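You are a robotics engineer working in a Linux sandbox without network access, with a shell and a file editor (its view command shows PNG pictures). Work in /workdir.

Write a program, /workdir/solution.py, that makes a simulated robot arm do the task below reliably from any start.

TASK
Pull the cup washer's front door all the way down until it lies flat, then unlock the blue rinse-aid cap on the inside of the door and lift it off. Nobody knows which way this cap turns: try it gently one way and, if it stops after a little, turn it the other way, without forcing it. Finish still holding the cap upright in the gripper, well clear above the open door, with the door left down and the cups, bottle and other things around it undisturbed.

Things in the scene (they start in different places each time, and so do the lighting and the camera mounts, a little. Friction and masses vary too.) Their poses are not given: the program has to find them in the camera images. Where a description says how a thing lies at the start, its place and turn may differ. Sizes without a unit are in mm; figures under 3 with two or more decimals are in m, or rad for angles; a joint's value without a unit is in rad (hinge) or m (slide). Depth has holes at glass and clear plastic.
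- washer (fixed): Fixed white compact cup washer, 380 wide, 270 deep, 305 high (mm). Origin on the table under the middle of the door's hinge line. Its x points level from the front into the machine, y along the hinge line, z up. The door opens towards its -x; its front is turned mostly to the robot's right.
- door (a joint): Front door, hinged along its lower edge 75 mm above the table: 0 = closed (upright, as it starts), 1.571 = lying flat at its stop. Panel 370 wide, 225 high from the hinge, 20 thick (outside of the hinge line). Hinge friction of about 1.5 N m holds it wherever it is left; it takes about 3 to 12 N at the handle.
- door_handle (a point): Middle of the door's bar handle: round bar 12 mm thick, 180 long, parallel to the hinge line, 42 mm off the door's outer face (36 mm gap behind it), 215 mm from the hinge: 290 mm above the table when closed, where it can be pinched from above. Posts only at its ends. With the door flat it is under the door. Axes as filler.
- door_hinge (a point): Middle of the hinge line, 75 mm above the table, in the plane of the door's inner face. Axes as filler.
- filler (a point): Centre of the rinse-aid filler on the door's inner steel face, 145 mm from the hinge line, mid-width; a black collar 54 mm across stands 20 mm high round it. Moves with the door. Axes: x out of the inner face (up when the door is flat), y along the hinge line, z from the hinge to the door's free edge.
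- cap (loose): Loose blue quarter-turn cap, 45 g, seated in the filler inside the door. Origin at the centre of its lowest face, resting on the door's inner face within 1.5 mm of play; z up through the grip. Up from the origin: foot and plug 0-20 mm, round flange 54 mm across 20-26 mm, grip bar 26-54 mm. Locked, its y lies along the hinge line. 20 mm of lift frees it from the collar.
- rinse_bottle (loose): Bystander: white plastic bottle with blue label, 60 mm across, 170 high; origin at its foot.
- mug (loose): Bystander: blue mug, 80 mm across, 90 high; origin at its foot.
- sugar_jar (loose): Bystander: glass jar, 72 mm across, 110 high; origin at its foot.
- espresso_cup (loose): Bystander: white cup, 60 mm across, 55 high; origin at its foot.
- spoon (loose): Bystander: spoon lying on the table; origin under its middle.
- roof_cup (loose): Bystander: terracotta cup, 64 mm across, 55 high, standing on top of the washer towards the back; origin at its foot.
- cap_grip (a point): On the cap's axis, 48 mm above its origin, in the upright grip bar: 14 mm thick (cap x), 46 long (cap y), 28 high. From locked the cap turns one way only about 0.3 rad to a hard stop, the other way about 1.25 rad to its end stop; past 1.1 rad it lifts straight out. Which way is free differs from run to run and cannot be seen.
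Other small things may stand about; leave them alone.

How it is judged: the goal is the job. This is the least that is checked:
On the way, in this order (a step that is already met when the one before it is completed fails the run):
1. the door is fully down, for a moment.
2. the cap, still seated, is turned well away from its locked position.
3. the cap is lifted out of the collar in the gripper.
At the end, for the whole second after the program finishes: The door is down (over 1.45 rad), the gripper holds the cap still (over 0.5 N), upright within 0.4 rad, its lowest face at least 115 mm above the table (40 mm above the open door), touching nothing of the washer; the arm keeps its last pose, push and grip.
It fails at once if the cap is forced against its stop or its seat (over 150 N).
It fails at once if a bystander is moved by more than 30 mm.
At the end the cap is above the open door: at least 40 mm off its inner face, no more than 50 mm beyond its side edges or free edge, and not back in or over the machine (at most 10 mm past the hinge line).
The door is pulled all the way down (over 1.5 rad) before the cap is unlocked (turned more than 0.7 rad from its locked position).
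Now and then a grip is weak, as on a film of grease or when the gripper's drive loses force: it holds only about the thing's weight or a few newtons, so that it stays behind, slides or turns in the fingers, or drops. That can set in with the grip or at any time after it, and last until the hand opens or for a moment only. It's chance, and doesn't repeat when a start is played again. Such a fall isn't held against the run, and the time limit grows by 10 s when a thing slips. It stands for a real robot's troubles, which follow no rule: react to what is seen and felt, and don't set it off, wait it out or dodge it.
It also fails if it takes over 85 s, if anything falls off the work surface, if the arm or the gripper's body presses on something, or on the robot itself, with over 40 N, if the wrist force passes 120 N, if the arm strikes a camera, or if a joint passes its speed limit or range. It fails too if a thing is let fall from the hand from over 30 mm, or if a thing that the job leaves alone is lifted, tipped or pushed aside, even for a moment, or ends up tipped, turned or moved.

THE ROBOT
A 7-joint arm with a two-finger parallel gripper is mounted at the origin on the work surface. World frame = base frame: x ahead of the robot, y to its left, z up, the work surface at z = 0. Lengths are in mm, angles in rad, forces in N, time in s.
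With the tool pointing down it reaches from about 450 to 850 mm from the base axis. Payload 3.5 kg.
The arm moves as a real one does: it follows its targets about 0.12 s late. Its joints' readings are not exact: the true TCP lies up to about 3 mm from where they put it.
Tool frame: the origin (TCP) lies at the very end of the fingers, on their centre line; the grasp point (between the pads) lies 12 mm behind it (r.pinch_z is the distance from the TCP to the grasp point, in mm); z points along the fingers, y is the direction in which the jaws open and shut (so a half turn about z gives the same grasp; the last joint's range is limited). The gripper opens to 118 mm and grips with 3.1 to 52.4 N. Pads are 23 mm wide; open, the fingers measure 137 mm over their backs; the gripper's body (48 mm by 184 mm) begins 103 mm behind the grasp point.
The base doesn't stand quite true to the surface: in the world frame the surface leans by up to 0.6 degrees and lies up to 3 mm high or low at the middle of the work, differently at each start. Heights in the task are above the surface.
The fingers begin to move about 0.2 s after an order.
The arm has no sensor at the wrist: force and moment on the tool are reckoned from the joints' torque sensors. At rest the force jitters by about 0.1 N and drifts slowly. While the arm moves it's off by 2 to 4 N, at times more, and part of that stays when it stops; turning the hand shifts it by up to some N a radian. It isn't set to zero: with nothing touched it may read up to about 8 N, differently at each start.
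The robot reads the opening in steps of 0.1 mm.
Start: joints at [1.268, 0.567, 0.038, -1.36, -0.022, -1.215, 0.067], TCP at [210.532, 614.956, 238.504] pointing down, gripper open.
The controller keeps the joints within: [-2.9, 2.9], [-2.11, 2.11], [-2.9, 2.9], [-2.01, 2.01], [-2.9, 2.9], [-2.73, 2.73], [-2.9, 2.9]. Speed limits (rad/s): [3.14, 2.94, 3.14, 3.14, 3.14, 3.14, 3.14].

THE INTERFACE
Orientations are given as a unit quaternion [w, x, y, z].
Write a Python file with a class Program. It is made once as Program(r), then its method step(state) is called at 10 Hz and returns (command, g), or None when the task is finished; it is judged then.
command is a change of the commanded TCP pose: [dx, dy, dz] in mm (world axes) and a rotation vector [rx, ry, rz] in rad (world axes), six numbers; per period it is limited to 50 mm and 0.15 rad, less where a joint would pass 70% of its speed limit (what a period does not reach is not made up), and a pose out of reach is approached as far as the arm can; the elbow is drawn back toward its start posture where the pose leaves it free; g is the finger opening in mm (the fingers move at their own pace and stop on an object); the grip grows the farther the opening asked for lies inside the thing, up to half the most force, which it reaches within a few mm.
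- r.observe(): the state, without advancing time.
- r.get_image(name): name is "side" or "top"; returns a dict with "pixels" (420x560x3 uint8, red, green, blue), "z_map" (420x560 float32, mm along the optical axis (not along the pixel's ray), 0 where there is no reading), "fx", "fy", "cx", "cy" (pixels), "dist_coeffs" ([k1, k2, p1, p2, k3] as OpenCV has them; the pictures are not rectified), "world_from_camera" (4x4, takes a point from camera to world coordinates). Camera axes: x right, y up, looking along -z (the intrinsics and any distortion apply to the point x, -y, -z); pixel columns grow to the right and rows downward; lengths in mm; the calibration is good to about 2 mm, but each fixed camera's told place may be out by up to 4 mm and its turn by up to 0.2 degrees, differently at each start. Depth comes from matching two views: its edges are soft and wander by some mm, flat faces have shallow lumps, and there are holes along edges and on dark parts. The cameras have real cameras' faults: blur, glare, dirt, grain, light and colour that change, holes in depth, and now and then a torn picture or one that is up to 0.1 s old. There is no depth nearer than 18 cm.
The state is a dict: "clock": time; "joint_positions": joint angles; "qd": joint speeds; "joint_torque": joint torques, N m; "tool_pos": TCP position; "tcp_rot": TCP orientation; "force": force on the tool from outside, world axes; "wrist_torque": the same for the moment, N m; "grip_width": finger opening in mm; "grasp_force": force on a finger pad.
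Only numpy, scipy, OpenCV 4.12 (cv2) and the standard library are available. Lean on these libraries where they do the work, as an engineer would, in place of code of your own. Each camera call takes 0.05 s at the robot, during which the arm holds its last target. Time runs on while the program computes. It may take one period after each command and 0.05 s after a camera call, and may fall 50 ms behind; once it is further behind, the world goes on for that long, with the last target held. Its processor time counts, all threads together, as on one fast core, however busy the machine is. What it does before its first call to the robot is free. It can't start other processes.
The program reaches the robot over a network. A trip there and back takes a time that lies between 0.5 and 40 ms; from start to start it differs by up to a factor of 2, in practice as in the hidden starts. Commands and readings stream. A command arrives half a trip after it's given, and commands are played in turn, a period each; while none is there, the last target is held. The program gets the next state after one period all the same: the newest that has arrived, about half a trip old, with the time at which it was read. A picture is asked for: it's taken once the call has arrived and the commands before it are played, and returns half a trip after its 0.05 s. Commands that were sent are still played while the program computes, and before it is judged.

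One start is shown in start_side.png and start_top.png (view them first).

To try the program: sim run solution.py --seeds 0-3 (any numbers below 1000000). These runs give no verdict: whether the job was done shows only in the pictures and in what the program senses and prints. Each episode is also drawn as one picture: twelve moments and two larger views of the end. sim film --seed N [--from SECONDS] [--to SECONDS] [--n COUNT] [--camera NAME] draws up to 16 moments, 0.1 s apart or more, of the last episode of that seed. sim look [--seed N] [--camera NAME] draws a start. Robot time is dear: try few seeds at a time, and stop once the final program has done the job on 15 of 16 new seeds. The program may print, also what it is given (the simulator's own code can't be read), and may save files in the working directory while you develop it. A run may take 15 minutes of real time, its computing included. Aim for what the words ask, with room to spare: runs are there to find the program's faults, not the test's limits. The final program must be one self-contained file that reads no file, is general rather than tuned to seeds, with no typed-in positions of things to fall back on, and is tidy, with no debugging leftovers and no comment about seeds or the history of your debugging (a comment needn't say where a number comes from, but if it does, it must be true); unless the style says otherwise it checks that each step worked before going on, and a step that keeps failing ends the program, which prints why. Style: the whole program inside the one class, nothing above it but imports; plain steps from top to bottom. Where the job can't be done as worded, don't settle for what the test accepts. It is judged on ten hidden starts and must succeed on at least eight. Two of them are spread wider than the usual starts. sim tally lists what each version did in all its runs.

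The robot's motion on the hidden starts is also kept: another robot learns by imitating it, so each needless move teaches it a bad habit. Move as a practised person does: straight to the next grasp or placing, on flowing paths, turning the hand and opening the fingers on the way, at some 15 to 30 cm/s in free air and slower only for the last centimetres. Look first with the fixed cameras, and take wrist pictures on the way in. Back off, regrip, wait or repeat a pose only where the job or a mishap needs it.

View /workdir/start_side.png

View /workdir/start_top.png

```bash
cd /workdir; ls -la; sim --help; sim run --help; sim look --help; sim film --help; nproc; python3 -V
```

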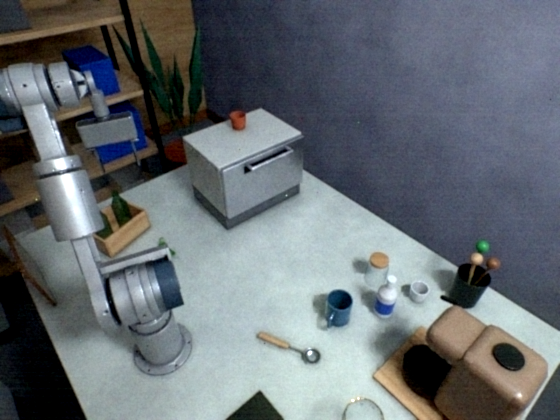

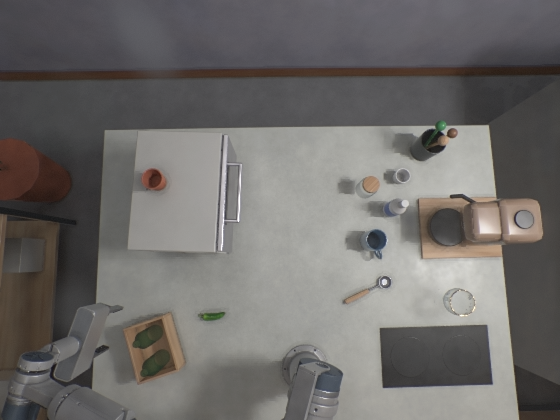

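```text
total 596
drwxr-xr-x  3 agent agent   4096 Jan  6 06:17 .
drwxr-xr-x 23 root  root    4096 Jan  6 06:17 ..
drwxr-xr-x  2 agent agent   4096 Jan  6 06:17 pics
-rw-r--r--  1 agent agent 341981 Jan  1  1970 start_side.png
-rw-r--r--  1 agent agent 251390 Jan  1  1970 start_top.png
usage: sim [-h] {run,look,film,tally} ...

positional arguments:
  {run,look,film,tally}

options:
  -h, --help            show this help message and exit
usage: sim run [-h] [--seeds SEEDS] [--film] program

positional arguments:
  program

options:
  -h, --help     show this help message and exit
  --seeds SEEDS
  --film
usage: sim look [-h] [--seed SEED] [--camera CAMERA]

options:
  -h, --help       show this help message and exit
  --seed SEED
  --camera CAMERA
usage: sim film [-h] [--seed SEED] [--from START] [--to STOP] [--n N]
                [--camera CAMERA]

options:
  -h, --help       show this help message and exit
  --seed SEED
  --from START
  --to STOP
  --n N
  --camera CAMERA
4
Python 3.13.15
```

```bash
cd /workdir; mkdir -p dev data; cat > dev/cap.py <<'E'
import numpy as np, pickle, time, os
class Program:
    def __init__(s,r):
        s.r=r
    def step(s,st):
        r=s.r
        d={'st':st,'side':[r.get_image('side') for _ in range(3)],'top':[r.get_image('top') for _ in range(3)]}
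        n=len(os.listdir('/workdir/data'))
        pickle.dump(d,open(f'/workdir/data/s_{time.time():.3f}.pkl','wb'))
        print(st, r.pinch_z, [a for a in dir(r) if not a.startswith('_')])
        for c in('side','top'):
            print({k:v for k,v in d[c][0].items() if k not in('pixels','z_map')})
        return None
E
time sim run dev/cap.py --seeds 0-5; ls -la data pics; python3 -c "import matplotlib; print('mpl')"
```

```text
seed 0: ran (1.7 s)
  peaks (forces smoothed over 0.04 s; joint_speed as a share of its limit): {'wrist_N': 0.11, 'joint_speed': 0.0}
  printed:
    {'clock': 0.0, 'joint_positions': array([ 1.26779712,  0.56744214,  0.03861594, -1.36060676, -0.02201259,
           -1.2153079 ,  0.06700736]), 'qd': array([-8.59369314e-04, -4.66037319e-04, -8.38867339e-04, -4.90710239e-06,
            7.34760789e-04,  6.48851693e-04, -4.92706279e-05]), 'joint_torque': array([  1.11194361, -58.38561973,  -1.11312343,  12.08706787,
            -0.09327096,  -1.05099882,  -0.1540561 ]), 'tool_pos': array([210.36593667, 614.72044895, 237.75983227]), 'tcp_rot': array([ 3.78482162e-04,  8.13573453e-01,  5.81461761e-01, -5.59967539e-04]), 'force': array([ 2.67527147,  3.07064584, -5.01120651]), 'wrist_torque': array([ 0.38857617, -0.65200684, -0.19309274]), 'grasp_force': 0.0, 'grip_width': 117.972} 11.5 ['PlanningError', 'get_image', 'observe', 'pinch_z']
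    {'fx': 381.5233333333333, 'fy': 381.5233333333333, 'cx': 279.5, 'cy': 209.5, 'dist_coeffs': array([-0.05,  0.06,  0.  ,  0.  ,  0.  ]), 'world_from_camera': array([[ 7.48721881e-01,  4.26674732e-01, -5.07310771e-01,
            -1.14279860e+02],
           [-6.62873004e-01,  4.86377437e-01, -5.69241925e-01,
            -7.01211770e+02],
           [ 3.86336685e-03,  7.62486500e-01,  6.46992591e-01,
             1.05838786e+03],
           [ 0.00000000e+00,  0.00000000e+00,  0.00000000e+00,
             1.00000000e+00]])}
    {'fx': 341.8625, 'fy': 341.38124999999997, 'cx': 283.56, 'cy': 212.11625, 'dist_coeffs': array([-0.05513,  0.06234, -0.00062,  0.00087, -0.02063]), 'world_from_camera': array([[-5.90671199e-03,  9.91049204e-01, -1.33366361e-01,
             4.12077842e+02],
           [-9.99976500e-01, -6.31804943e-03, -2.66127587e-03,
             5.97671991e+01],
           [-3.48007059e-03,  1.33347507e-01,  9.91063233e-01,
             1.32126825e+03],
           [ 0.00000000e+00,  0.00000000e+00,  0.00000000e+00,
             1.00000000e+00]])}
seed 1: ran (1.72 s)
  peaks (forces smoothed over 0.04 s; joint_speed as a share of its limit): {'wrist_N': 0.12, 'joint_speed': 0.0}
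  printed:
    {'clock': 0.0, 'joint_positions': array([ 1.26781164,  0.56743952,  0.03861315, -1.3606139 , -0.02200919,
           -1.21529843,  0.06699801]), 'qd': array([-9.09274951e-04,  9.68640857e-05,  1.04649277e-03,  1.27817859e-03,
            3.88182311e-04, -9.28099536e-04,  7.62275064e-04]), 'joint_torque': array([  0.68807583, -55.0413062 ,  -0.74717779,  13.75855798,
            -0.64599273,   0.81420541,  -0.16737564]), 'tool_pos': array([210.35731013, 614.72298557, 237.75889077]), 'tcp_rot': array([ 3.76300012e-04,  8.13567500e-01,  5.81470094e-01, -5.58604304e-04]), 'force': array([-0.11495788, -4.40409205, -1.33205171]), 'wrist_torque': array([-0.2001281 ,  0.0609096 , -0.20198462]), 'grasp_force': 0.0, 'grip_width': 117.972} 11.5 ['PlanningError', 'get_image', 'observe', 'pinch_z']
    {'fx': 381.5233333333333, 'fy': 381.5233333333333, 'cx': 279.5, 'cy': 209.5, 'dist_coeffs': array([-0.05,  0.06,  0.  ,  0.  ,  0.  ]), 'world_from_camera': array([[ 7.32793049e-01,  4.64610740e-01, -4.97143046e-01,
            -1.06031235e+02],
           [-6.79961707e-01,  4.72271135e-01, -5.60902889e-01,
            -6.80182288e+02],
           [-2.58151956e-02,  7.49063973e-01,  6.61994517e-01,
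             1.07989514e+03],
           [ 0.00000000e+00,  0.00000000e+00,  0.00000000e+00,
             1.00000000e+00]])}
    {'fx': 341.8625, 'fy': 341.38124999999997, 'cx': 283.56, 'cy': 212.11625, 'dist_coeffs': array([-0.05513,  0.06234, -0.00062,  0.00087, -0.02063]), 'world_from_camera': array([[-2.00811094e-02,  9.90762098e-01, -1.34116419e-01,
             4.07932869e+02],
           [-9.99797137e-01, -2.01088784e-02,  1.14766777e-03,
             7.76747490e+01],
           [-1.55986504e-03,  1.34112258e-01,  9.90964918e-01,
             1.34243704e+03],
           [ 0.00000000e+00,  0.00000000e+00,  0.00000000e+00,
             1.00000000e+00]])}
seed 2: ran (1.76 s)
  peaks (forces smoothed over 0.04 s; joint_speed as a share of its limit): {'wrist_N': 0.02, 'joint_speed': 0.0}
  printed:
    {'clock': 0.0, 'joint_positions': array([ 1.26780615,  0.56745442,  0.03861143, -1.36060681, -0.02201686,
           -1.21529135,  0.06700119]), 'qd': array([ 0.00067116,  0.00023944,  0.00034494, -0.00032801,  0.00044941,
           -0.00018793,  0.00010984]), 'joint_torque': array([-5.64709423e-03, -4.26107592e+01, -2.14191076e+00,  1.35864715e+01,
           -1.13841076e+00, -2.01991987e-02, -4.50955687e-02]), 'tool_pos': array([210.36535124, 614.72580518, 237.75225648]), 'tcp_rot': array([ 3.79460498e-04,  8.13569709e-01,  5.81467003e-01, -5.56492655e-04]), 'force': array([-0.21854063, -0.46407741, -4.6934863 ]), 'wrist_torque': array([ 0.1659849 ,  0.32128985, -0.04100518]), 'grasp_force': 0.0, 'grip_width': 117.972} 11.5 ['PlanningError', 'get_image', 'observe', 'pinch_z']
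    {'fx': 381.5233333333333, 'fy': 381.5233333333333, 'cx': 279.5, 'cy': 209.5, 'dist_coeffs': array([-0.05,  0.06,  0.  ,  0.  ,  0.  ]), 'world_from_camera': array([[ 7.32898693e-01,  4.47236218e-01, -5.12678526e-01,
            -1.21150419e+02],
           [-6.80317644e-01,  4.87572979e-01, -5.47211561e-01,
            -6.85648442e+02],
           [ 5.23536700e-03,  7.49834885e-01,  6.61604290e-01,
             1.08843568e+03],
           [ 0.00000000e+00,  0.00000000e+00,  0.00000000e+00,
             1.00000000e+00]])}
    {'fx': 341.8625, 'fy': 341.38124999999997, 'cx': 283.56, 'cy': 212.11625, 'dist_coeffs': array([-0.05513,  0.06234, -0.00062,  0.00087, -0.02063]), 'world_from_camera': array([[ 1.47809738e-02,  9.90219068e-01, -1.38736150e-01,
             4.04128479e+02],
           [-9.99681275e-01,  1.74749799e-02,  1.82201652e-02,
             8.55261650e+01],
           [ 2.04663665e-02,  1.38422620e-01,  9.90161758e-01,
             1.34359337e+03],
           [ 0.00000000e+00,  0.00000000e+00,  0.00000000e+00,
             1.00000000e+00]])}
seed 3: ran (1.72 s)
  peaks (forces smoothed over 0.04 s; joint_speed as a share of its limit): {'wrist_N': 0.11, 'joint_speed': 0.0}
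  printed:
    {'clock': 0.0, 'joint_positions': array([ 1.26779026,  0.56744586,  0.03859901, -1.36060775, -0.02200822,
           -1.21529827,  0.06700277]), 'qd': array([ 1.31470063e-04,  1.97387384e-04, -9.80475998e-05, -6.67381212e-04,
           -2.20385013e-04, -1.14046414e-03,  1.08405573e-04]), 'joint_torque': array([ 1.38668879e+00, -5.37988005e+01, -8.04416115e-01,  1.38172657e+01,
           -1.45087079e-01, -3.50965010e-01, -1.82451795e-03]), 'tool_pos': array([210.37827857, 614.71758994, 237.75776759]), 'tcp_rot': array([ 3.78900370e-04,  8.13578705e-01,  5.81454416e-01, -5.56677309e-04]), 'force': array([1.89833879, 0.97223696, 2.09118412]), 'wrist_torque': array([ 0.13443839, -0.16841188, -0.05017872]), 'grasp_force': 0.0, 'grip_width': 117.972} 11.5 ['PlanningError', 'get_image', 'observe', 'pinch_z']
    {'fx': 381.5233333333333, 'fy': 381.5233333333333, 'cx': 279.5, 'cy': 209.5, 'dist_coeffs': array([-0.05,  0.06,  0.  ,  0.  ,  0.  ]), 'world_from_camera': array([[ 7.34912069e-01,  4.27984328e-01, -5.26054813e-01,
            -1.45335022e+02],
           [-6.77991253e-01,  4.81108236e-01, -5.55754195e-01,
            -6.76406238e+02],
           [ 1.52352177e-02,  7.65091027e-01,  6.43741880e-01,
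             1.04820775e+03],
           [ 0.00000000e+00,  0.00000000e+00,  0.00000000e+00,
             1.00000000e+00]])}
    {'fx': 341.8625, 'fy': 341.38124999999997, 'cx': 283.56, 'cy': 212.11625, 'dist_coeffs': array([-0.05513,  0.06234, -0.00062,  0.00087, -0.02063]), 'world_from_camera': array([[ 2.33261430e-02,  9.92794396e-01, -1.17537984e-01,
             4.06417304e+02],
           [-9.99662946e-01,  2.18225831e-02, -1.40630505e-02,
             7.40596225e+01],
           [-1.13967354e-02,  1.17826404e-01,  9.92968808e-01,
             1.34189775e+03],
           [ 0.00000000e+00,  0.00000000e+00,  0.00000000e+00,
             1.00000000e+00]])}
seed 4: ran (1.76 s)
  peaks (forces smoothed over 0.04 s; joint_speed as a share of its limit): {'wrist_N': 0.11, 'joint_speed': 0.0}
  printed:
    {'clock': 0.0, 'joint_positions': array([ 1.26780936,  0.56743931,  0.03861251, -1.36060655, -0.02200893,
           -1.21530155,  0.06699264]), 'qd': array([-2.26532052e-04, -4.22194721e-04, -3.91062343e-04,  2.53617369e-04,
            6.88134660e-05, -3.76250986e-04, -1.32563442e-04]), 'joint_torque': array([ -3.20864338, -55.41614313,  -4.1185159 ,  16.9525062 ,
            -2.28640147,   0.82076767,  -0.36394034]), 'tool_pos': array([210.3596888 , 614.72470856, 237.76177144]), 'tcp_rot': array([ 3.74957914e-04,  8.13566833e-01,  5.81471029e-01, -5.56838782e-04]), 'force': array([-5.83578484, -1.37946494, -1.25287047]), 'wrist_torque': array([-0.1331715 ,  0.9044042 , -0.34136133]), 'grasp_force': 0.0, 'grip_width': 117.972} 11.5 ['PlanningError', 'get_image', 'observe', 'pinch_z']
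    {'fx': 381.5233333333333, 'fy': 381.5233333333333, 'cx': 279.5, 'cy': 209.5, 'dist_coeffs': array([-0.05,  0.06,  0.  ,  0.  ,  0.  ]), 'world_from_camera': array([[ 7.68755378e-01,  4.29892926e-01, -4.73505269e-01,
            -9.28005835e+01],
           [-6.39536865e-01,  5.13516809e-01, -5.72095346e-01,
            -7.05298365e+02],
           [-2.78682776e-03,  7.42625450e-01,  6.69701183e-01,
             1.09676355e+03],
           [ 0.00000000e+00,  0.00000000e+00,  0.00000000e+00,
             1.00000000e+00]])}
    {'fx': 341.8625, 'fy': 341.38124999999997, 'cx': 283.56, 'cy': 212.11625, 'dist_coeffs': array([-0.05513,  0.06234, -0.00062,  0.00087, -0.02063]), 'world_from_camera': array([[ 1.31716073e-02,  9.90219866e-01, -1.38892497e-01,
             4.05383308e+02],
           [-9.99840349e-01,  1.13656662e-02, -1.37876126e-02,
             6.65043760e+01],
           [-1.20741621e-02,  1.39051928e-01,  9.90211480e-01,
             1.34946839e+03],
           [ 0.00000000e+00,  0.00000000e+00,  0.00000000e+00,
             1.00000000e+00]])}
seed 5: ran (1.71 s)
  peaks (forces smoothed over 0.04 s; joint_speed as a share of its limit): {'wrist_N': 0.11, 'joint_speed': 0.0}
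  printed:
    {'clock': 0.0, 'joint_positions': array([ 1.26780466,  0.56744427,  0.03861137, -1.36061422, -0.02200918,
           -1.21530329,  0.06699121]), 'qd': array([-0.00021263, -0.00099483,  0.00015124,  0.00053329, -0.00015995,
           -0.00263413, -0.000113  ]), 'joint_torque': array([-9.05465173e-02, -5.62840532e+01, -1.43654048e+00,  1.72585187e+01,
           -3.57039416e-02,  1.30565941e+00,  6.78478106e-01]), 'tool_pos': array([210.36199344, 614.71912514, 237.7557868 ]), 'tcp_rot': array([ 3.79746836e-04,  8.13567988e-01,  5.81469405e-01, -5.62215637e-04]), 'force': array([-0.15894574, -3.29819694, -0.95644011]), 'wrist_torque': array([-0.96112924, -0.13359205,  0.62819962]), 'grasp_force': 0.0, 'grip_width': 117.972} 11.5 ['PlanningError', 'get_image', 'observe', 'pinch_z']
    {'fx': 381.5233333333333, 'fy': 381.5233333333333, 'cx': 279.5, 'cy': 209.5, 'dist_coeffs': array([-0.05,  0.06,  0.  ,  0.  ,  0.  ]), 'world_from_camera': array([[ 7.26896365e-01,  4.55900775e-01, -5.13591431e-01,
            -1.30626644e+02],
           [-6.86227152e-01,  4.53090573e-01, -5.69035349e-01,
            -6.93121462e+02],
           [-2.67202214e-02,  7.66070112e-01,  6.42201381e-01,
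             1.07110719e+03],
           [ 0.00000000e+00,  0.00000000e+00,  0.00000000e+00,
             1.00000000e+00]])}
    {'fx': 341.8625, 'fy': 341.38124999999997, 'cx': 283.56, 'cy': 212.11625, 'dist_coeffs': array([-0.05513,  0.06234, -0.00062,  0.00087, -0.02063]), 'world_from_camera': array([[-1.47823941e-02,  9.91611760e-01, -1.28404047e-01,
             4.05978582e+02],
           [-9.99855548e-01, -1.35821489e-02,  1.02180597e-02,
             7.79870919e+01],
           [ 8.38834523e-03,  1.28536546e-01,  9.91669296e-01,
             1.33185816e+03],
           [ 0.00000000e+00,  0.00000000e+00,  0.00000000e+00,
             1.00000000e+00]])}
6 run
data:
total 57920
drwxr-xr-x 2 agent agent    4096 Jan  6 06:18 .
drwxr-xr-x 5 agent agent    4096 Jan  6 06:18 ..
-rw-r--r-- 1 agent agent 9881583 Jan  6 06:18 s_1799216310.181.pkl
-rw-r--r-- 1 agent agent 9881583 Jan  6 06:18 s_1799216310.505.pkl
-rw-r--r-- 1 agent agent 9881583 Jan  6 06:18 s_1799216311.152.pkl
-rw-r--r-- 1 agent agent 9881583 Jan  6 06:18 s_1799216312.892.pkl
-rw-r--r-- 1 agent agent 9881583 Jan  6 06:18 s_1799216326.032.pkl
-rw-r--r-- 1 agent agent 9881583 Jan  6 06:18 s_1799216326.281.pkl

pics:
total 8
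drwxr-xr-x 2 agent agent 4096 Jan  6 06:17 .
drwxr-xr-x 5 agent agent 4096 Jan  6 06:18 ..

real	0m35.848s
user	0m0.061s
sys	0m0.024s
Traceback (most recent call last):
  File "<string>", line 1, in <module>
    import matplotlib; print('mpl')
    ^^^^^^^^^^^^^^^^^
ModuleNotFoundError: No module named 'matplotlib'
```

```bash
cd /workdir; cat > dev/u.py <<'E'
import numpy as np, cv2, pickle, glob
def cloud(im):
    h,w=im['z_map'].shape
    K=np.array([[im['fx'],0,im['cx']],[0,im['fy'],im['cy']],[0,0,1]])
    uv=np.stack(np.meshgrid(np.arange(w),np.arange(h)),-1).reshape(-1,1,2).astype(np.float32)
    n=cv2.undistortPoints(uv,K,np.array(im['dist_coeffs'])).reshape(h,w,2)
    z=im['z_map']
    P=np.stack([n[...,0]*z,-n[...,1]*z,-z],-1)
    T=im['world_from_camera']
    W=P@T[:3,:3].T+T[:3,3]
    W[z<=0]=np.nan
    return W
def col(z,lo,hi):
    c=cv2.applyColorMap(np.clip((np.nan_to_num(z)-lo)/(hi-lo)*255,0,255).astype(np.uint8),cv2.COLORMAP_TURBO)
    c[np.isnan(z)]=0
    return c
E
cat > dev/v.py <<'E'
from u import *
rows=[];r2=[]
for f in sorted(glob.glob('../data/s_*')):
    d=pickle.load(open(f,'rb'))
    t=d['top'][0]; s=d['side'][0]
    a=t['pixels'][90:290,90:290,::-1]; b=col(cloud(t)[90:290,90:290,2],200,330)
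    c=s['pixels'][70:270,150:350,::-1]; e=col(cloud(s)[70:270,150:350,2],0,330)
    rows.append(cv2.resize(np.hstack([a,b,c,e]),None,fx=2,fy=2,interpolation=cv2.INTER_NEAREST))
cv2.imwrite('../pics/a.png',np.vstack(rows[:3]));cv2.imwrite('../pics/b.png',np.vstack(rows[3:]))
E
cd dev; python3 v.py
```

View /workdir/pics/a.png

View /workdir/pics/b.png

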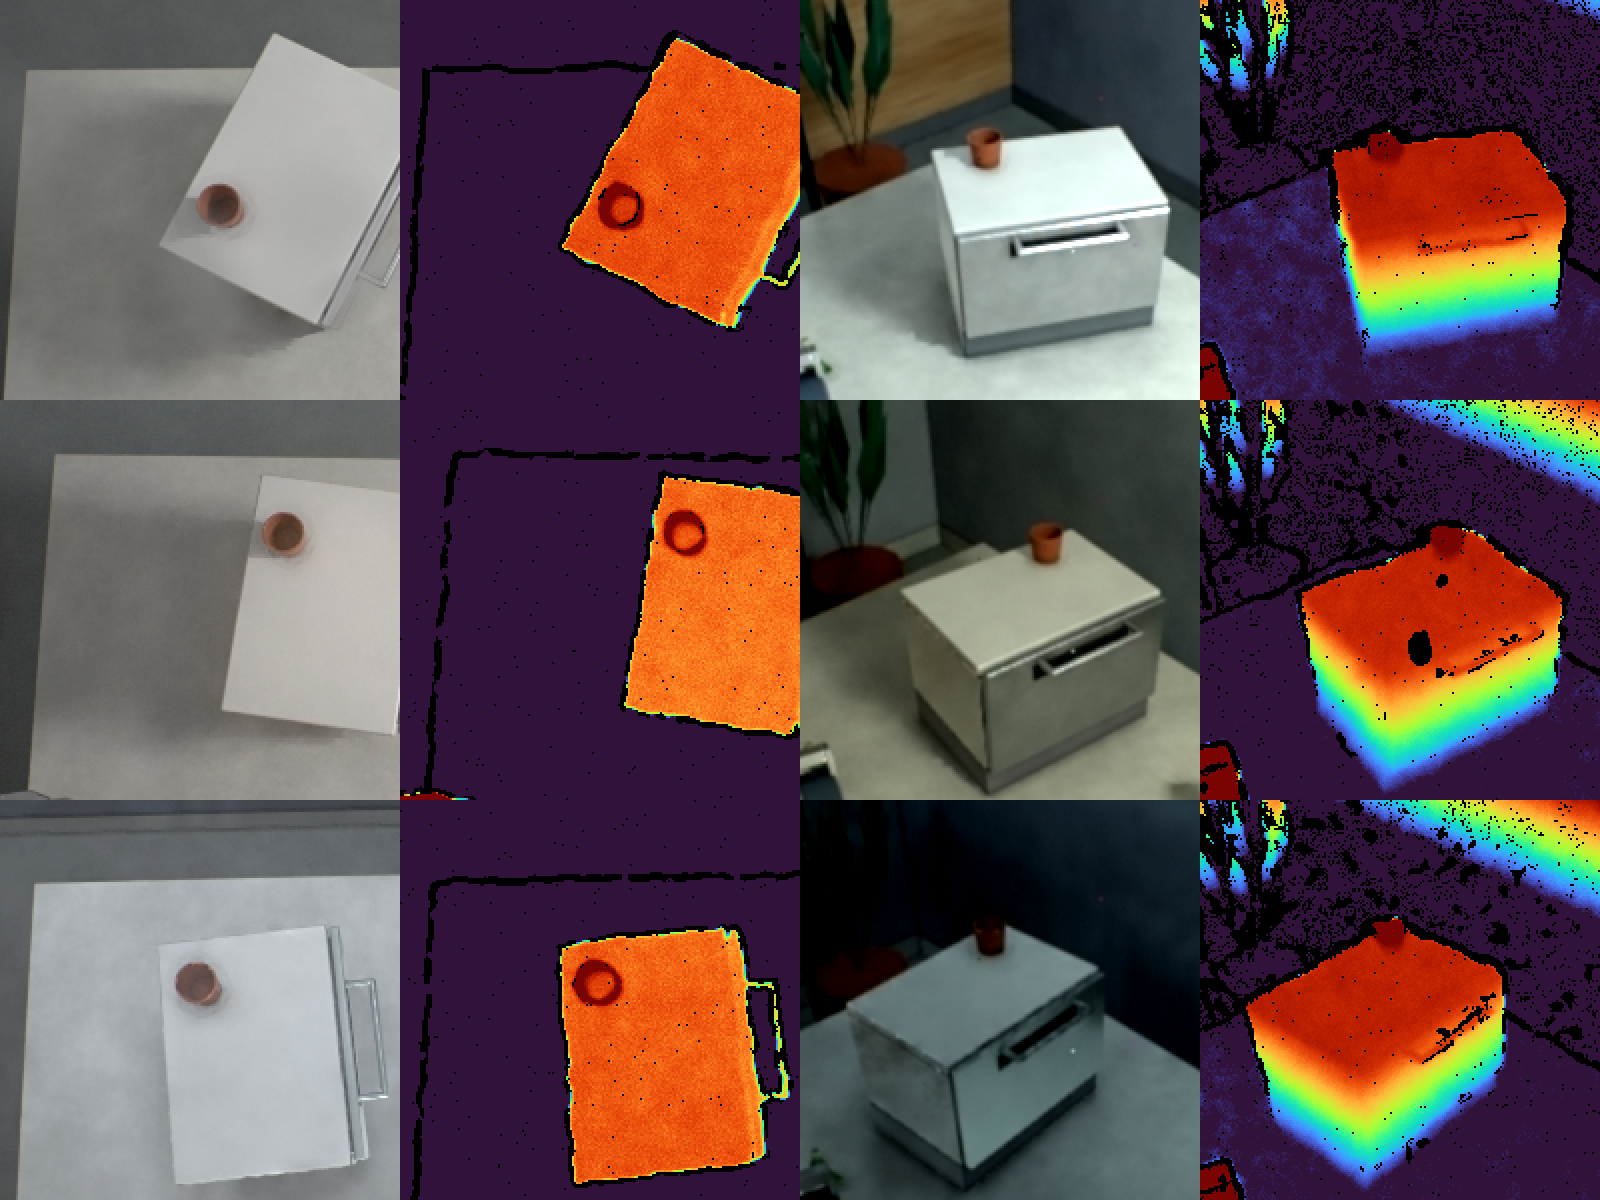

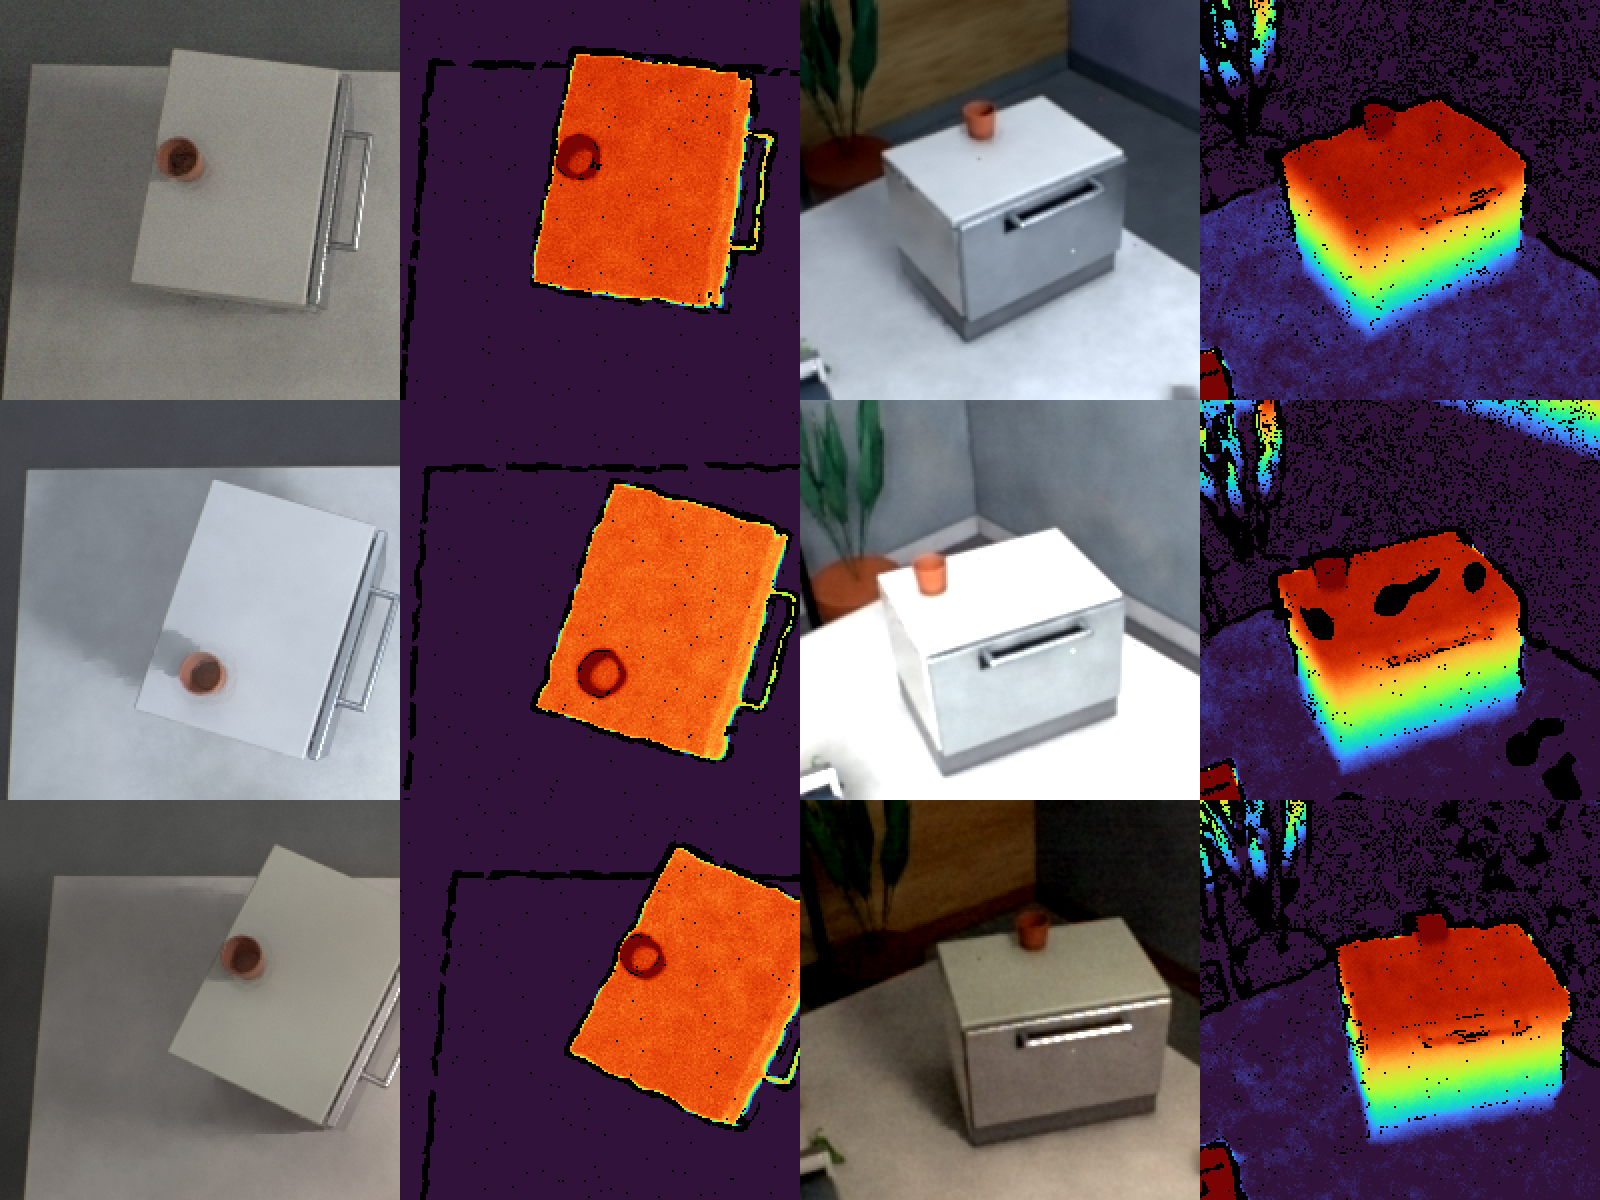

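```bash
cd /workdir/dev; cat > v2.py <<'E'
from u import *
def proj(im,P):
    T=im['world_from_camera']; c=(P-T[:3,3])@T[:3,:3]*[1,-1,-1]
    K=np.array([[im['fx'],0,im['cx']],[0,im['fy'],im['cy']],[0,0,1]])
    return cv2.projectPoints(c.reshape(-1,3),np.zeros(3),np.zeros(3),K,np.array(im['dist_coeffs']))[0].reshape(P.shape[:-1]+(2,))
rows=[]
for f in sorted(glob.glob('../data/s_*')):
    d=pickle.load(open(f,'rb'))
    for t in d['top']:
        W=cloud(t); m=((W[...,2]>280)&(W[...,2]<380)).astype(np.uint8)
        m=cv2.morphologyEx(m,cv2.MORPH_CLOSE,np.ones((3,3)));m=cv2.morphologyEx(m,cv2.MORPH_OPEN,np.ones((7,7)))
        n,l,s,_=cv2.connectedComponentsWithStats(m);k=1+s[1:,4].argmax()
        P=W[(l==k)&(abs(W[...,2]-305)<15)]
        (cx,cy),(a,b),ang=cv2.minAreaRect(P[:,:2].astype(np.float32))
        if a>b: a,b,ang=b,a,ang+90
        ang%=180
        print(np.round([cx,cy,a,b,ang,np.median(P[:,2])],1))
    an=np.radians(ang);R=np.array([[np.cos(an),-np.sin(an),0],[np.sin(an),np.cos(an),0],[0,0,1]])
    o=np.array([cx,cy,0])-R[:,0]*125
    for nm in('top','side'):
        Q=(cloud(d[nm][0])-o)@R
        tb=Q[(Q[...,0]>-300)&(Q[...,0]<-100)&(abs(Q[...,1])<150)&(abs(Q[...,2])<20)]
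        rf=Q[(Q[...,0]>20)&(Q[...,0]<150)&(abs(Q[...,1])<150)&(abs(Q[...,2]-305)<20)]
        print(nm,'table',np.median(tb[:,2]),'roof',np.median(rf[:,2]))
    fr=Q[(abs(Q[...,0]+20)<25)&(abs(Q[...,1])<160)&(Q[...,2]>90)&(Q[...,2]<220)]
    sd=Q[(abs(Q[...,1]-190)<25)&(abs(Q[...,0]-135)<110)&(Q[...,2]>90)&(Q[...,2]<280)]
    print(' front',np.polyfit(fr[:,1],fr[:,0],1),'side',np.median(sd[:,1]),len(sd))
    gx,gy=np.meshgrid(np.arange(-100,300),np.arange(-230,230))
    row=[]
    for nm,z in(('top',305),('side',305)):
        P=np.stack([gx,gy,gx*0+z],-1)@R.T+o
        uv=proj(d[nm][0],P).astype(np.float32)
        a=cv2.remap(d[nm][0]['pixels'][...,::-1],uv[...,0],uv[...,1],cv2.INTER_CUBIC)
        for x in(-62,-20,0,270):a[::8,x+100]=(0,0,255)
        for y in(-190,190):a[y+230,::8]=(0,0,255)
        row.append(a)
    rows.append(np.hstack(row))
cv2.imwrite('../pics/a.png',np.hstack([np.vstack(rows[:3]),np.vstack(rows[3:])]))
E
python3 v2.py
```

View /workdir/pics/a.png

```text
[652.8 193.8 295.2 379.1  63.3 305.8]
[653.2 195.4 296.  378.4  63.5 305.8]
[652.6 195.2 295.3 377.5  63.5 305.7]
top table -2.031546412631201 roof 306.0138380539321
side table -1.150777960017649 roof 305.5506785391332
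 front [-2.31640182e-03 -2.09142974e+01] side 193.32373792494775 190
[594.7 176.6 287.1 379.9  84.  299.8]
[595.4 175.3 288.2 375.5  83.1 299.9]
[594.8 176.5 283.9 377.5  83.  299.8]
top table -6.818378401946688 roof 299.8229032199881
side table -5.335380151755999 roof 299.0734520161639
 front [ 2.72959187e-03 -1.83498298e+01] side 189.73084417896095 1075
[545.2 276.8 292.2 375.6  95.5 304.2]
[543.8 276.4 289.4 372.8  94.8 304.4]
[545.7 276.8 289.  377.2  95.5 304.2]
top table -1.716197619143145 roof 304.2541556482297
side table -3.2245832662063094 roof 301.31994136054305
 front [ 4.28885352e-03 -2.80898051e+01] side 190.36359379634314 1371
[656.6 294.2 295.6 380.3  83.7 309.4]
[657.  293.7 295.7 383.2  83.4 309.7]
[657.1 294.1 293.2 382.3  82.7 309.6]
top table 2.943531751024466 roof 309.5327036461141
side table 5.9646141643229384 roof 311.8367278938593
 front [-1.36189843e-02 -2.08082267e+01] side 195.73331918619965 908
[585.8 258.2 291.4 375.9  73.4 303.4]
[586.2 257.1 293.  376.6  73.3 303.3]
[585.9 258.3 289.8 378.4  73.6 303.4]
top table -4.484161056765515 roof 303.45488771186933
side table -4.049290933884095 roof 304.2349862013674
 front [ 1.05936483e-02 -1.55619776e+01] side 190.61500208330557 442
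[649.9 215.5 297.1 380.9  64.7 305.7]
[650.5 214.8 296.1 377.   64.7 305.7]
[650.  215.3 297.3 376.   64.8 305.6]
top table 2.6633223954161167 roof 306.42087636459576
side table -0.352142488976142 roof 304.7814741371428
 front [ -0.01984001 -14.3753258 ] side 191.5420789447885 194
```

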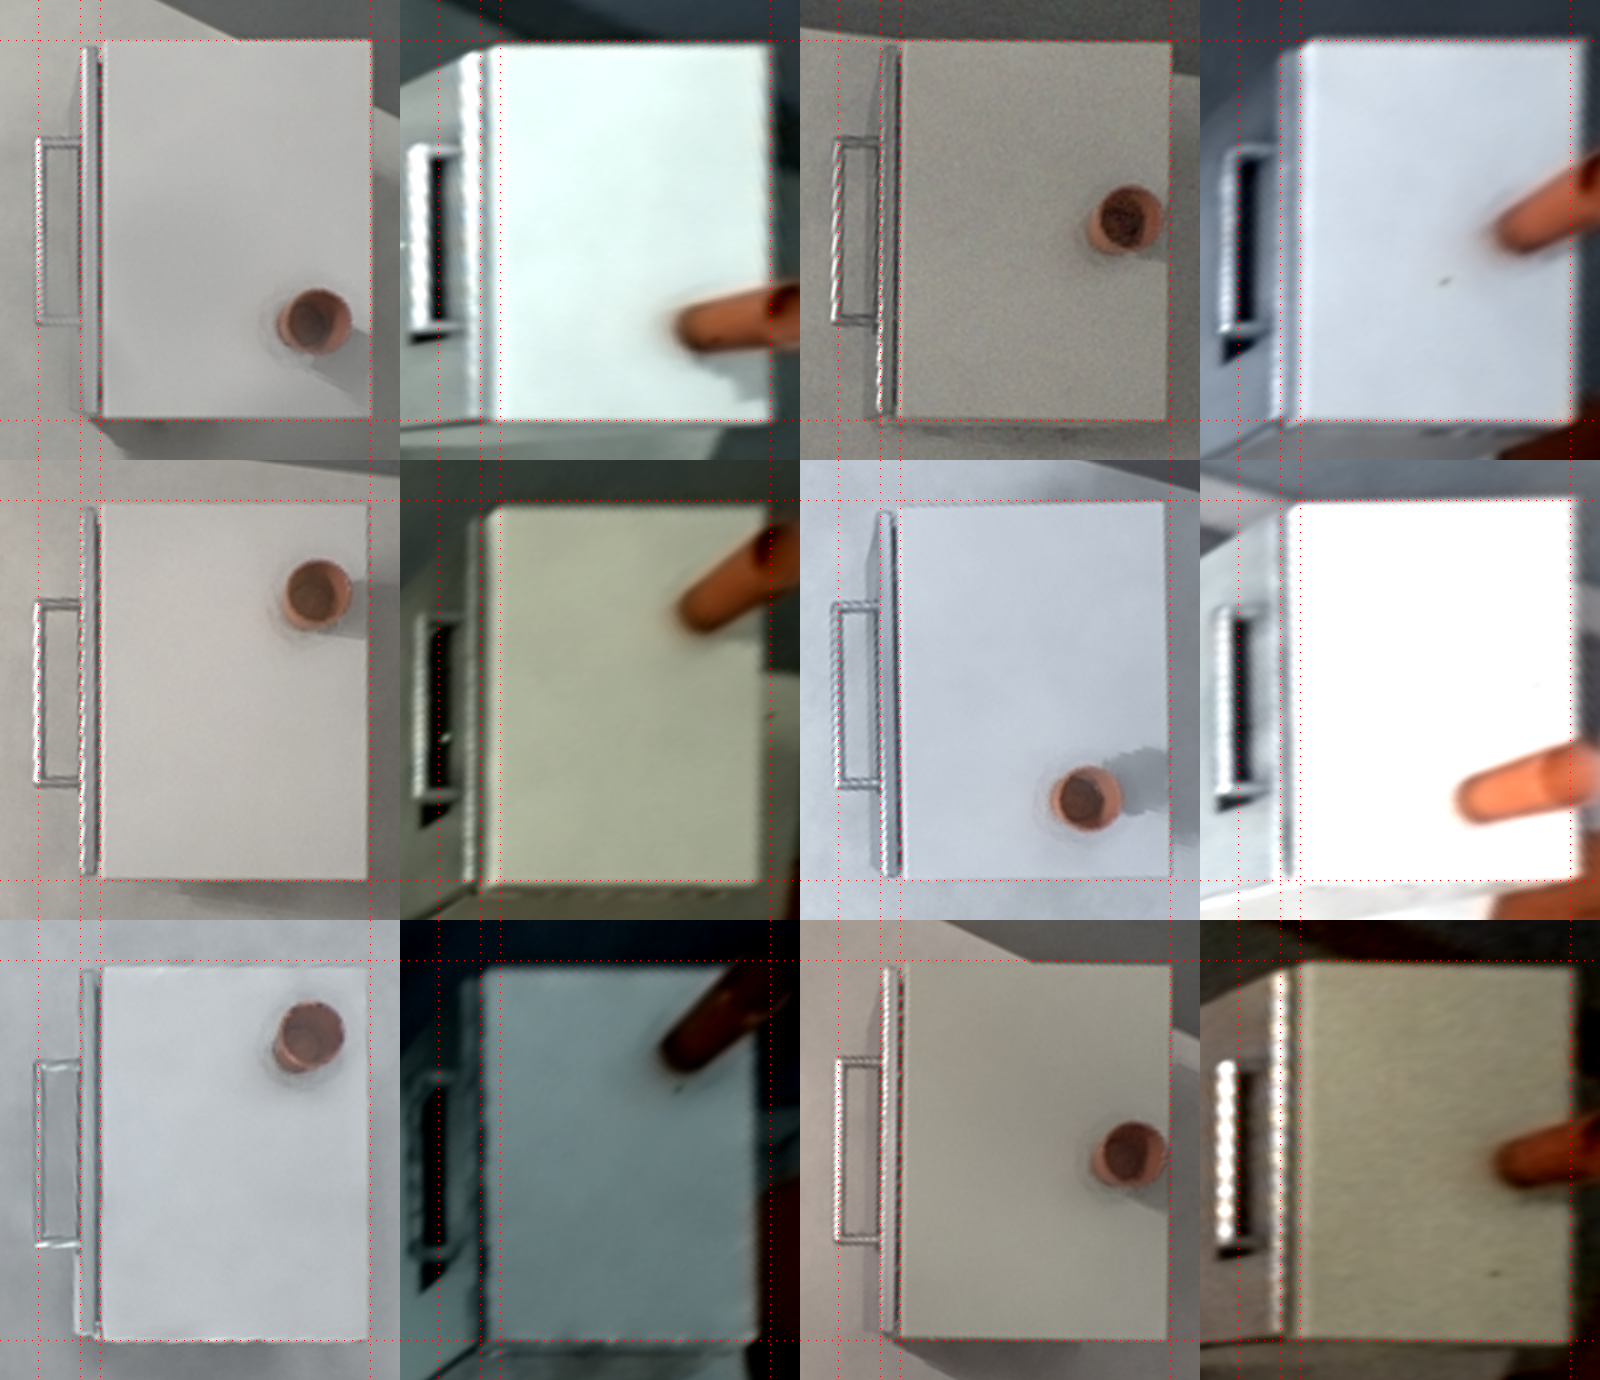

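```bash
cd /workdir; cat > dev/exp1.py <<'E'
import numpy as np, cv2, pickle, time, sys
from scipy.spatial.transform import Rotation as Rot
sys.path.insert(0,'/workdir/dev')
from u import cloud
class Program:
    def __init__(s,r):
        s.r=r; s.gen=s.run(); s.log=[]; s.tag=''; s.ims=[]
    def step(s,st):
        s.st=st
        c=next(s.gen,None)
        s.log.append((s.tag,st,s.p.copy(),s.R.as_quat(),s.g))
        if c is None: pickle.dump((s.log,s.H,s.W,s.ims),open('/workdir/data/exp1.pkl','wb'))
        return c
    def go(s,p,R):
        c=np.r_[p-s.p,(R*s.R.inv()).as_rotvec()]; s.p=np.array(p); s.R=R
        return c,s.g
    def move(s,p,R,T):
        p0,R0=s.p,s.R; n=int(T*10); rv=(R*R0.inv()).as_rotvec()
        for i in range(1,n+1):
            a=(1-np.cos(np.pi*i/n))/2
            yield s.go(p0+(p-p0)*a,Rot.from_rotvec(rv*a)*R0)
    def wait(s,n):
        for i in range(n): yield s.go(s.p,s.R)
    def door(s,th,u,m,y=0): return s.H+s.W@np.array([-u*np.sin(th)+m*np.cos(th),y,u*np.cos(th)+m*np.sin(th)])
    def ori(s,ph,yaw=0): return Rot.from_matrix(s.W)*Rot.from_rotvec([0,-ph,0])*Rot.from_rotvec([0,0,yaw])*Rot.from_matrix([[0,-1,0],[-1,0,0],[0,0,-1]])
    def snap(s): s.ims.append((s.st,s.r.get_image('top'),s.r.get_image('side')))
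    def run(s):
        s.p=s.st['tool_pos'].copy(); s.R=Rot.from_quat(np.roll(s.st['tcp_rot'],-1)); s.g=40
        W=cloud(s.r.get_image('top')); m=((W[...,2]>280)&(W[...,2]<380)).astype(np.uint8)
        m=cv2.morphologyEx(m,cv2.MORPH_CLOSE,np.ones((3,3)));m=cv2.morphologyEx(m,cv2.MORPH_OPEN,np.ones((7,7)))
        n,l,ss,_=cv2.connectedComponentsWithStats(m);k=1+ss[1:,4].argmax()
        P=W[(l==k)&(abs(W[...,2]-305)<15)]
        (cx,cy),(a,b),ang=cv2.minAreaRect(P[:,:2].astype(np.float32))
        if a>b: ang+=90
        s.W=Rot.from_rotvec([0,0,np.radians(ang%180)]).as_matrix()
        s.H=np.array([cx,cy,np.median(P[:,2])-230])-s.W[:,0]*125
        s.tag='app'
        yield from s.move(s.p+[0,0,170],s.R,1)
        h=s.door(0,215,-62)
        yield from s.move(h+[0,0,110],s.ori(0),2.5)
        yield from s.move(h+[0,0,-13],s.ori(0),1)
        s.tag='pinch'
        yield from s.wait(4); s.g=0
        yield from s.wait(10); s.snap()
        s.tag='pull'
        for i in range(1,21):
            a=(1-np.cos(np.pi*i/20))/2; R=s.ori(.5*a)
            yield s.go(s.door(.9*a,215,-62)+R.apply([0,0,13]),R)
        yield from s.wait(4); s.snap(); s.g=30; s.tag='rel'
        yield from s.wait(6)
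        yield from s.move(s.p-s.R.apply([0,0,70]),s.R,.8); s.g=0
        yield from s.move(s.door(.9,195,45),s.ori(0),1); s.snap()
        s.tag='push'
        yield from s.move(s.door(.9,195,8),s.ori(0),.6)
        for i in range(1,21):
            a=(1-np.cos(np.pi*i/20))/2
            yield s.go(s.door(.9+.62*a,195,8*(1-a)),s.R)
        s.tag='press'
        yield from s.wait(4); f0=s.st['force'][2]
        for i in range(25):
            yield s.go(s.p+[0,0,-1],s.R)
            if s.st['force'][2]-f0>20:break
        yield from s.wait(4);s.tag='hop'
        yield from s.move(s.p+[0,0,85],s.R,.8); s.g=40; s.snap()
        yield from s.move(s.door(1.571,145,80),s.R,.8)
        yield from s.move(s.door(1.571,145,32),s.R,.8)
        s.tag='cap'
        yield from s.wait(4); s.g=0
        yield from s.wait(10); s.snap()
        for sg in(1,-1):
            s.tag='turn%d'%sg; t0=s.st['wrist_torque'][2] if sg==1 else t0; yaw=0 if sg==1 else yaw
            for i in range(55):
                yaw+=sg*.03
                yield s.go(s.p,s.ori(0,yaw))
                if (sg*(t0-s.st['wrist_torque'][2])>.6 or s.st['grip_width']>17) and i>5 or yaw*sg>1.35: break
            yield from s.wait(4)
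            if abs(yaw)>1:break
        s.tag='lift'; s.snap(); f0=s.st['force'][2]
        for i in range(35):
            yield s.go(s.p+[0,0,2],s.R)
            if f0-s.st['force'][2]>20:break
        yield from s.wait(4); s.snap()
E
cat > dev/show.py <<'E'
import pickle,sys,numpy as np
from scipy.spatial.transform import Rotation as Rot
np.set_printoptions(precision=1,suppress=True,linewidth=200,floatmode='fixed',sign=' ')
log,H,W,ims=pickle.load(open(sys.argv[1],'rb'))
f0=log[0][1]['force'];t0=log[0][1]['wrist_torque']
def f(v,p=1,w=6):return ' '.join(f'{x:{w}.{p}f}' for x in v)
for tag,st,p,q,g in log:
    if len(sys.argv)>2 and not any(tag.startswith(a) for a in sys.argv[2:]):continue
    yw=lambda R:np.arctan2(*(W.T@R.apply([0,-1,0]))[1::-1])
    print(f"{st['clock']:5.2f} {tag[:7]:7s} c",f((p-H)@W),'| m',f((st['tool_pos']-H)@W),'| F',f((st['force']-f0)@W,1,5),'| Tz %5.2f j7 %5.2f'%((st['wrist_torque']-t0)[2],st['joint_torque'][6]),'yaw %5.2f %5.2f'%(yw(Rot.from_quat(q)),yw(Rot.from_quat(np.roll(st['tcp_rot'],-1)))),'g %3.0f %5.1f %4.1f'%(g,st['grip_width'],st['grasp_force']))
E
sim run dev/exp1.py --seeds 1; python3 dev/show.py data/exp1.pkl pinch pull rel push press; ls pics
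```

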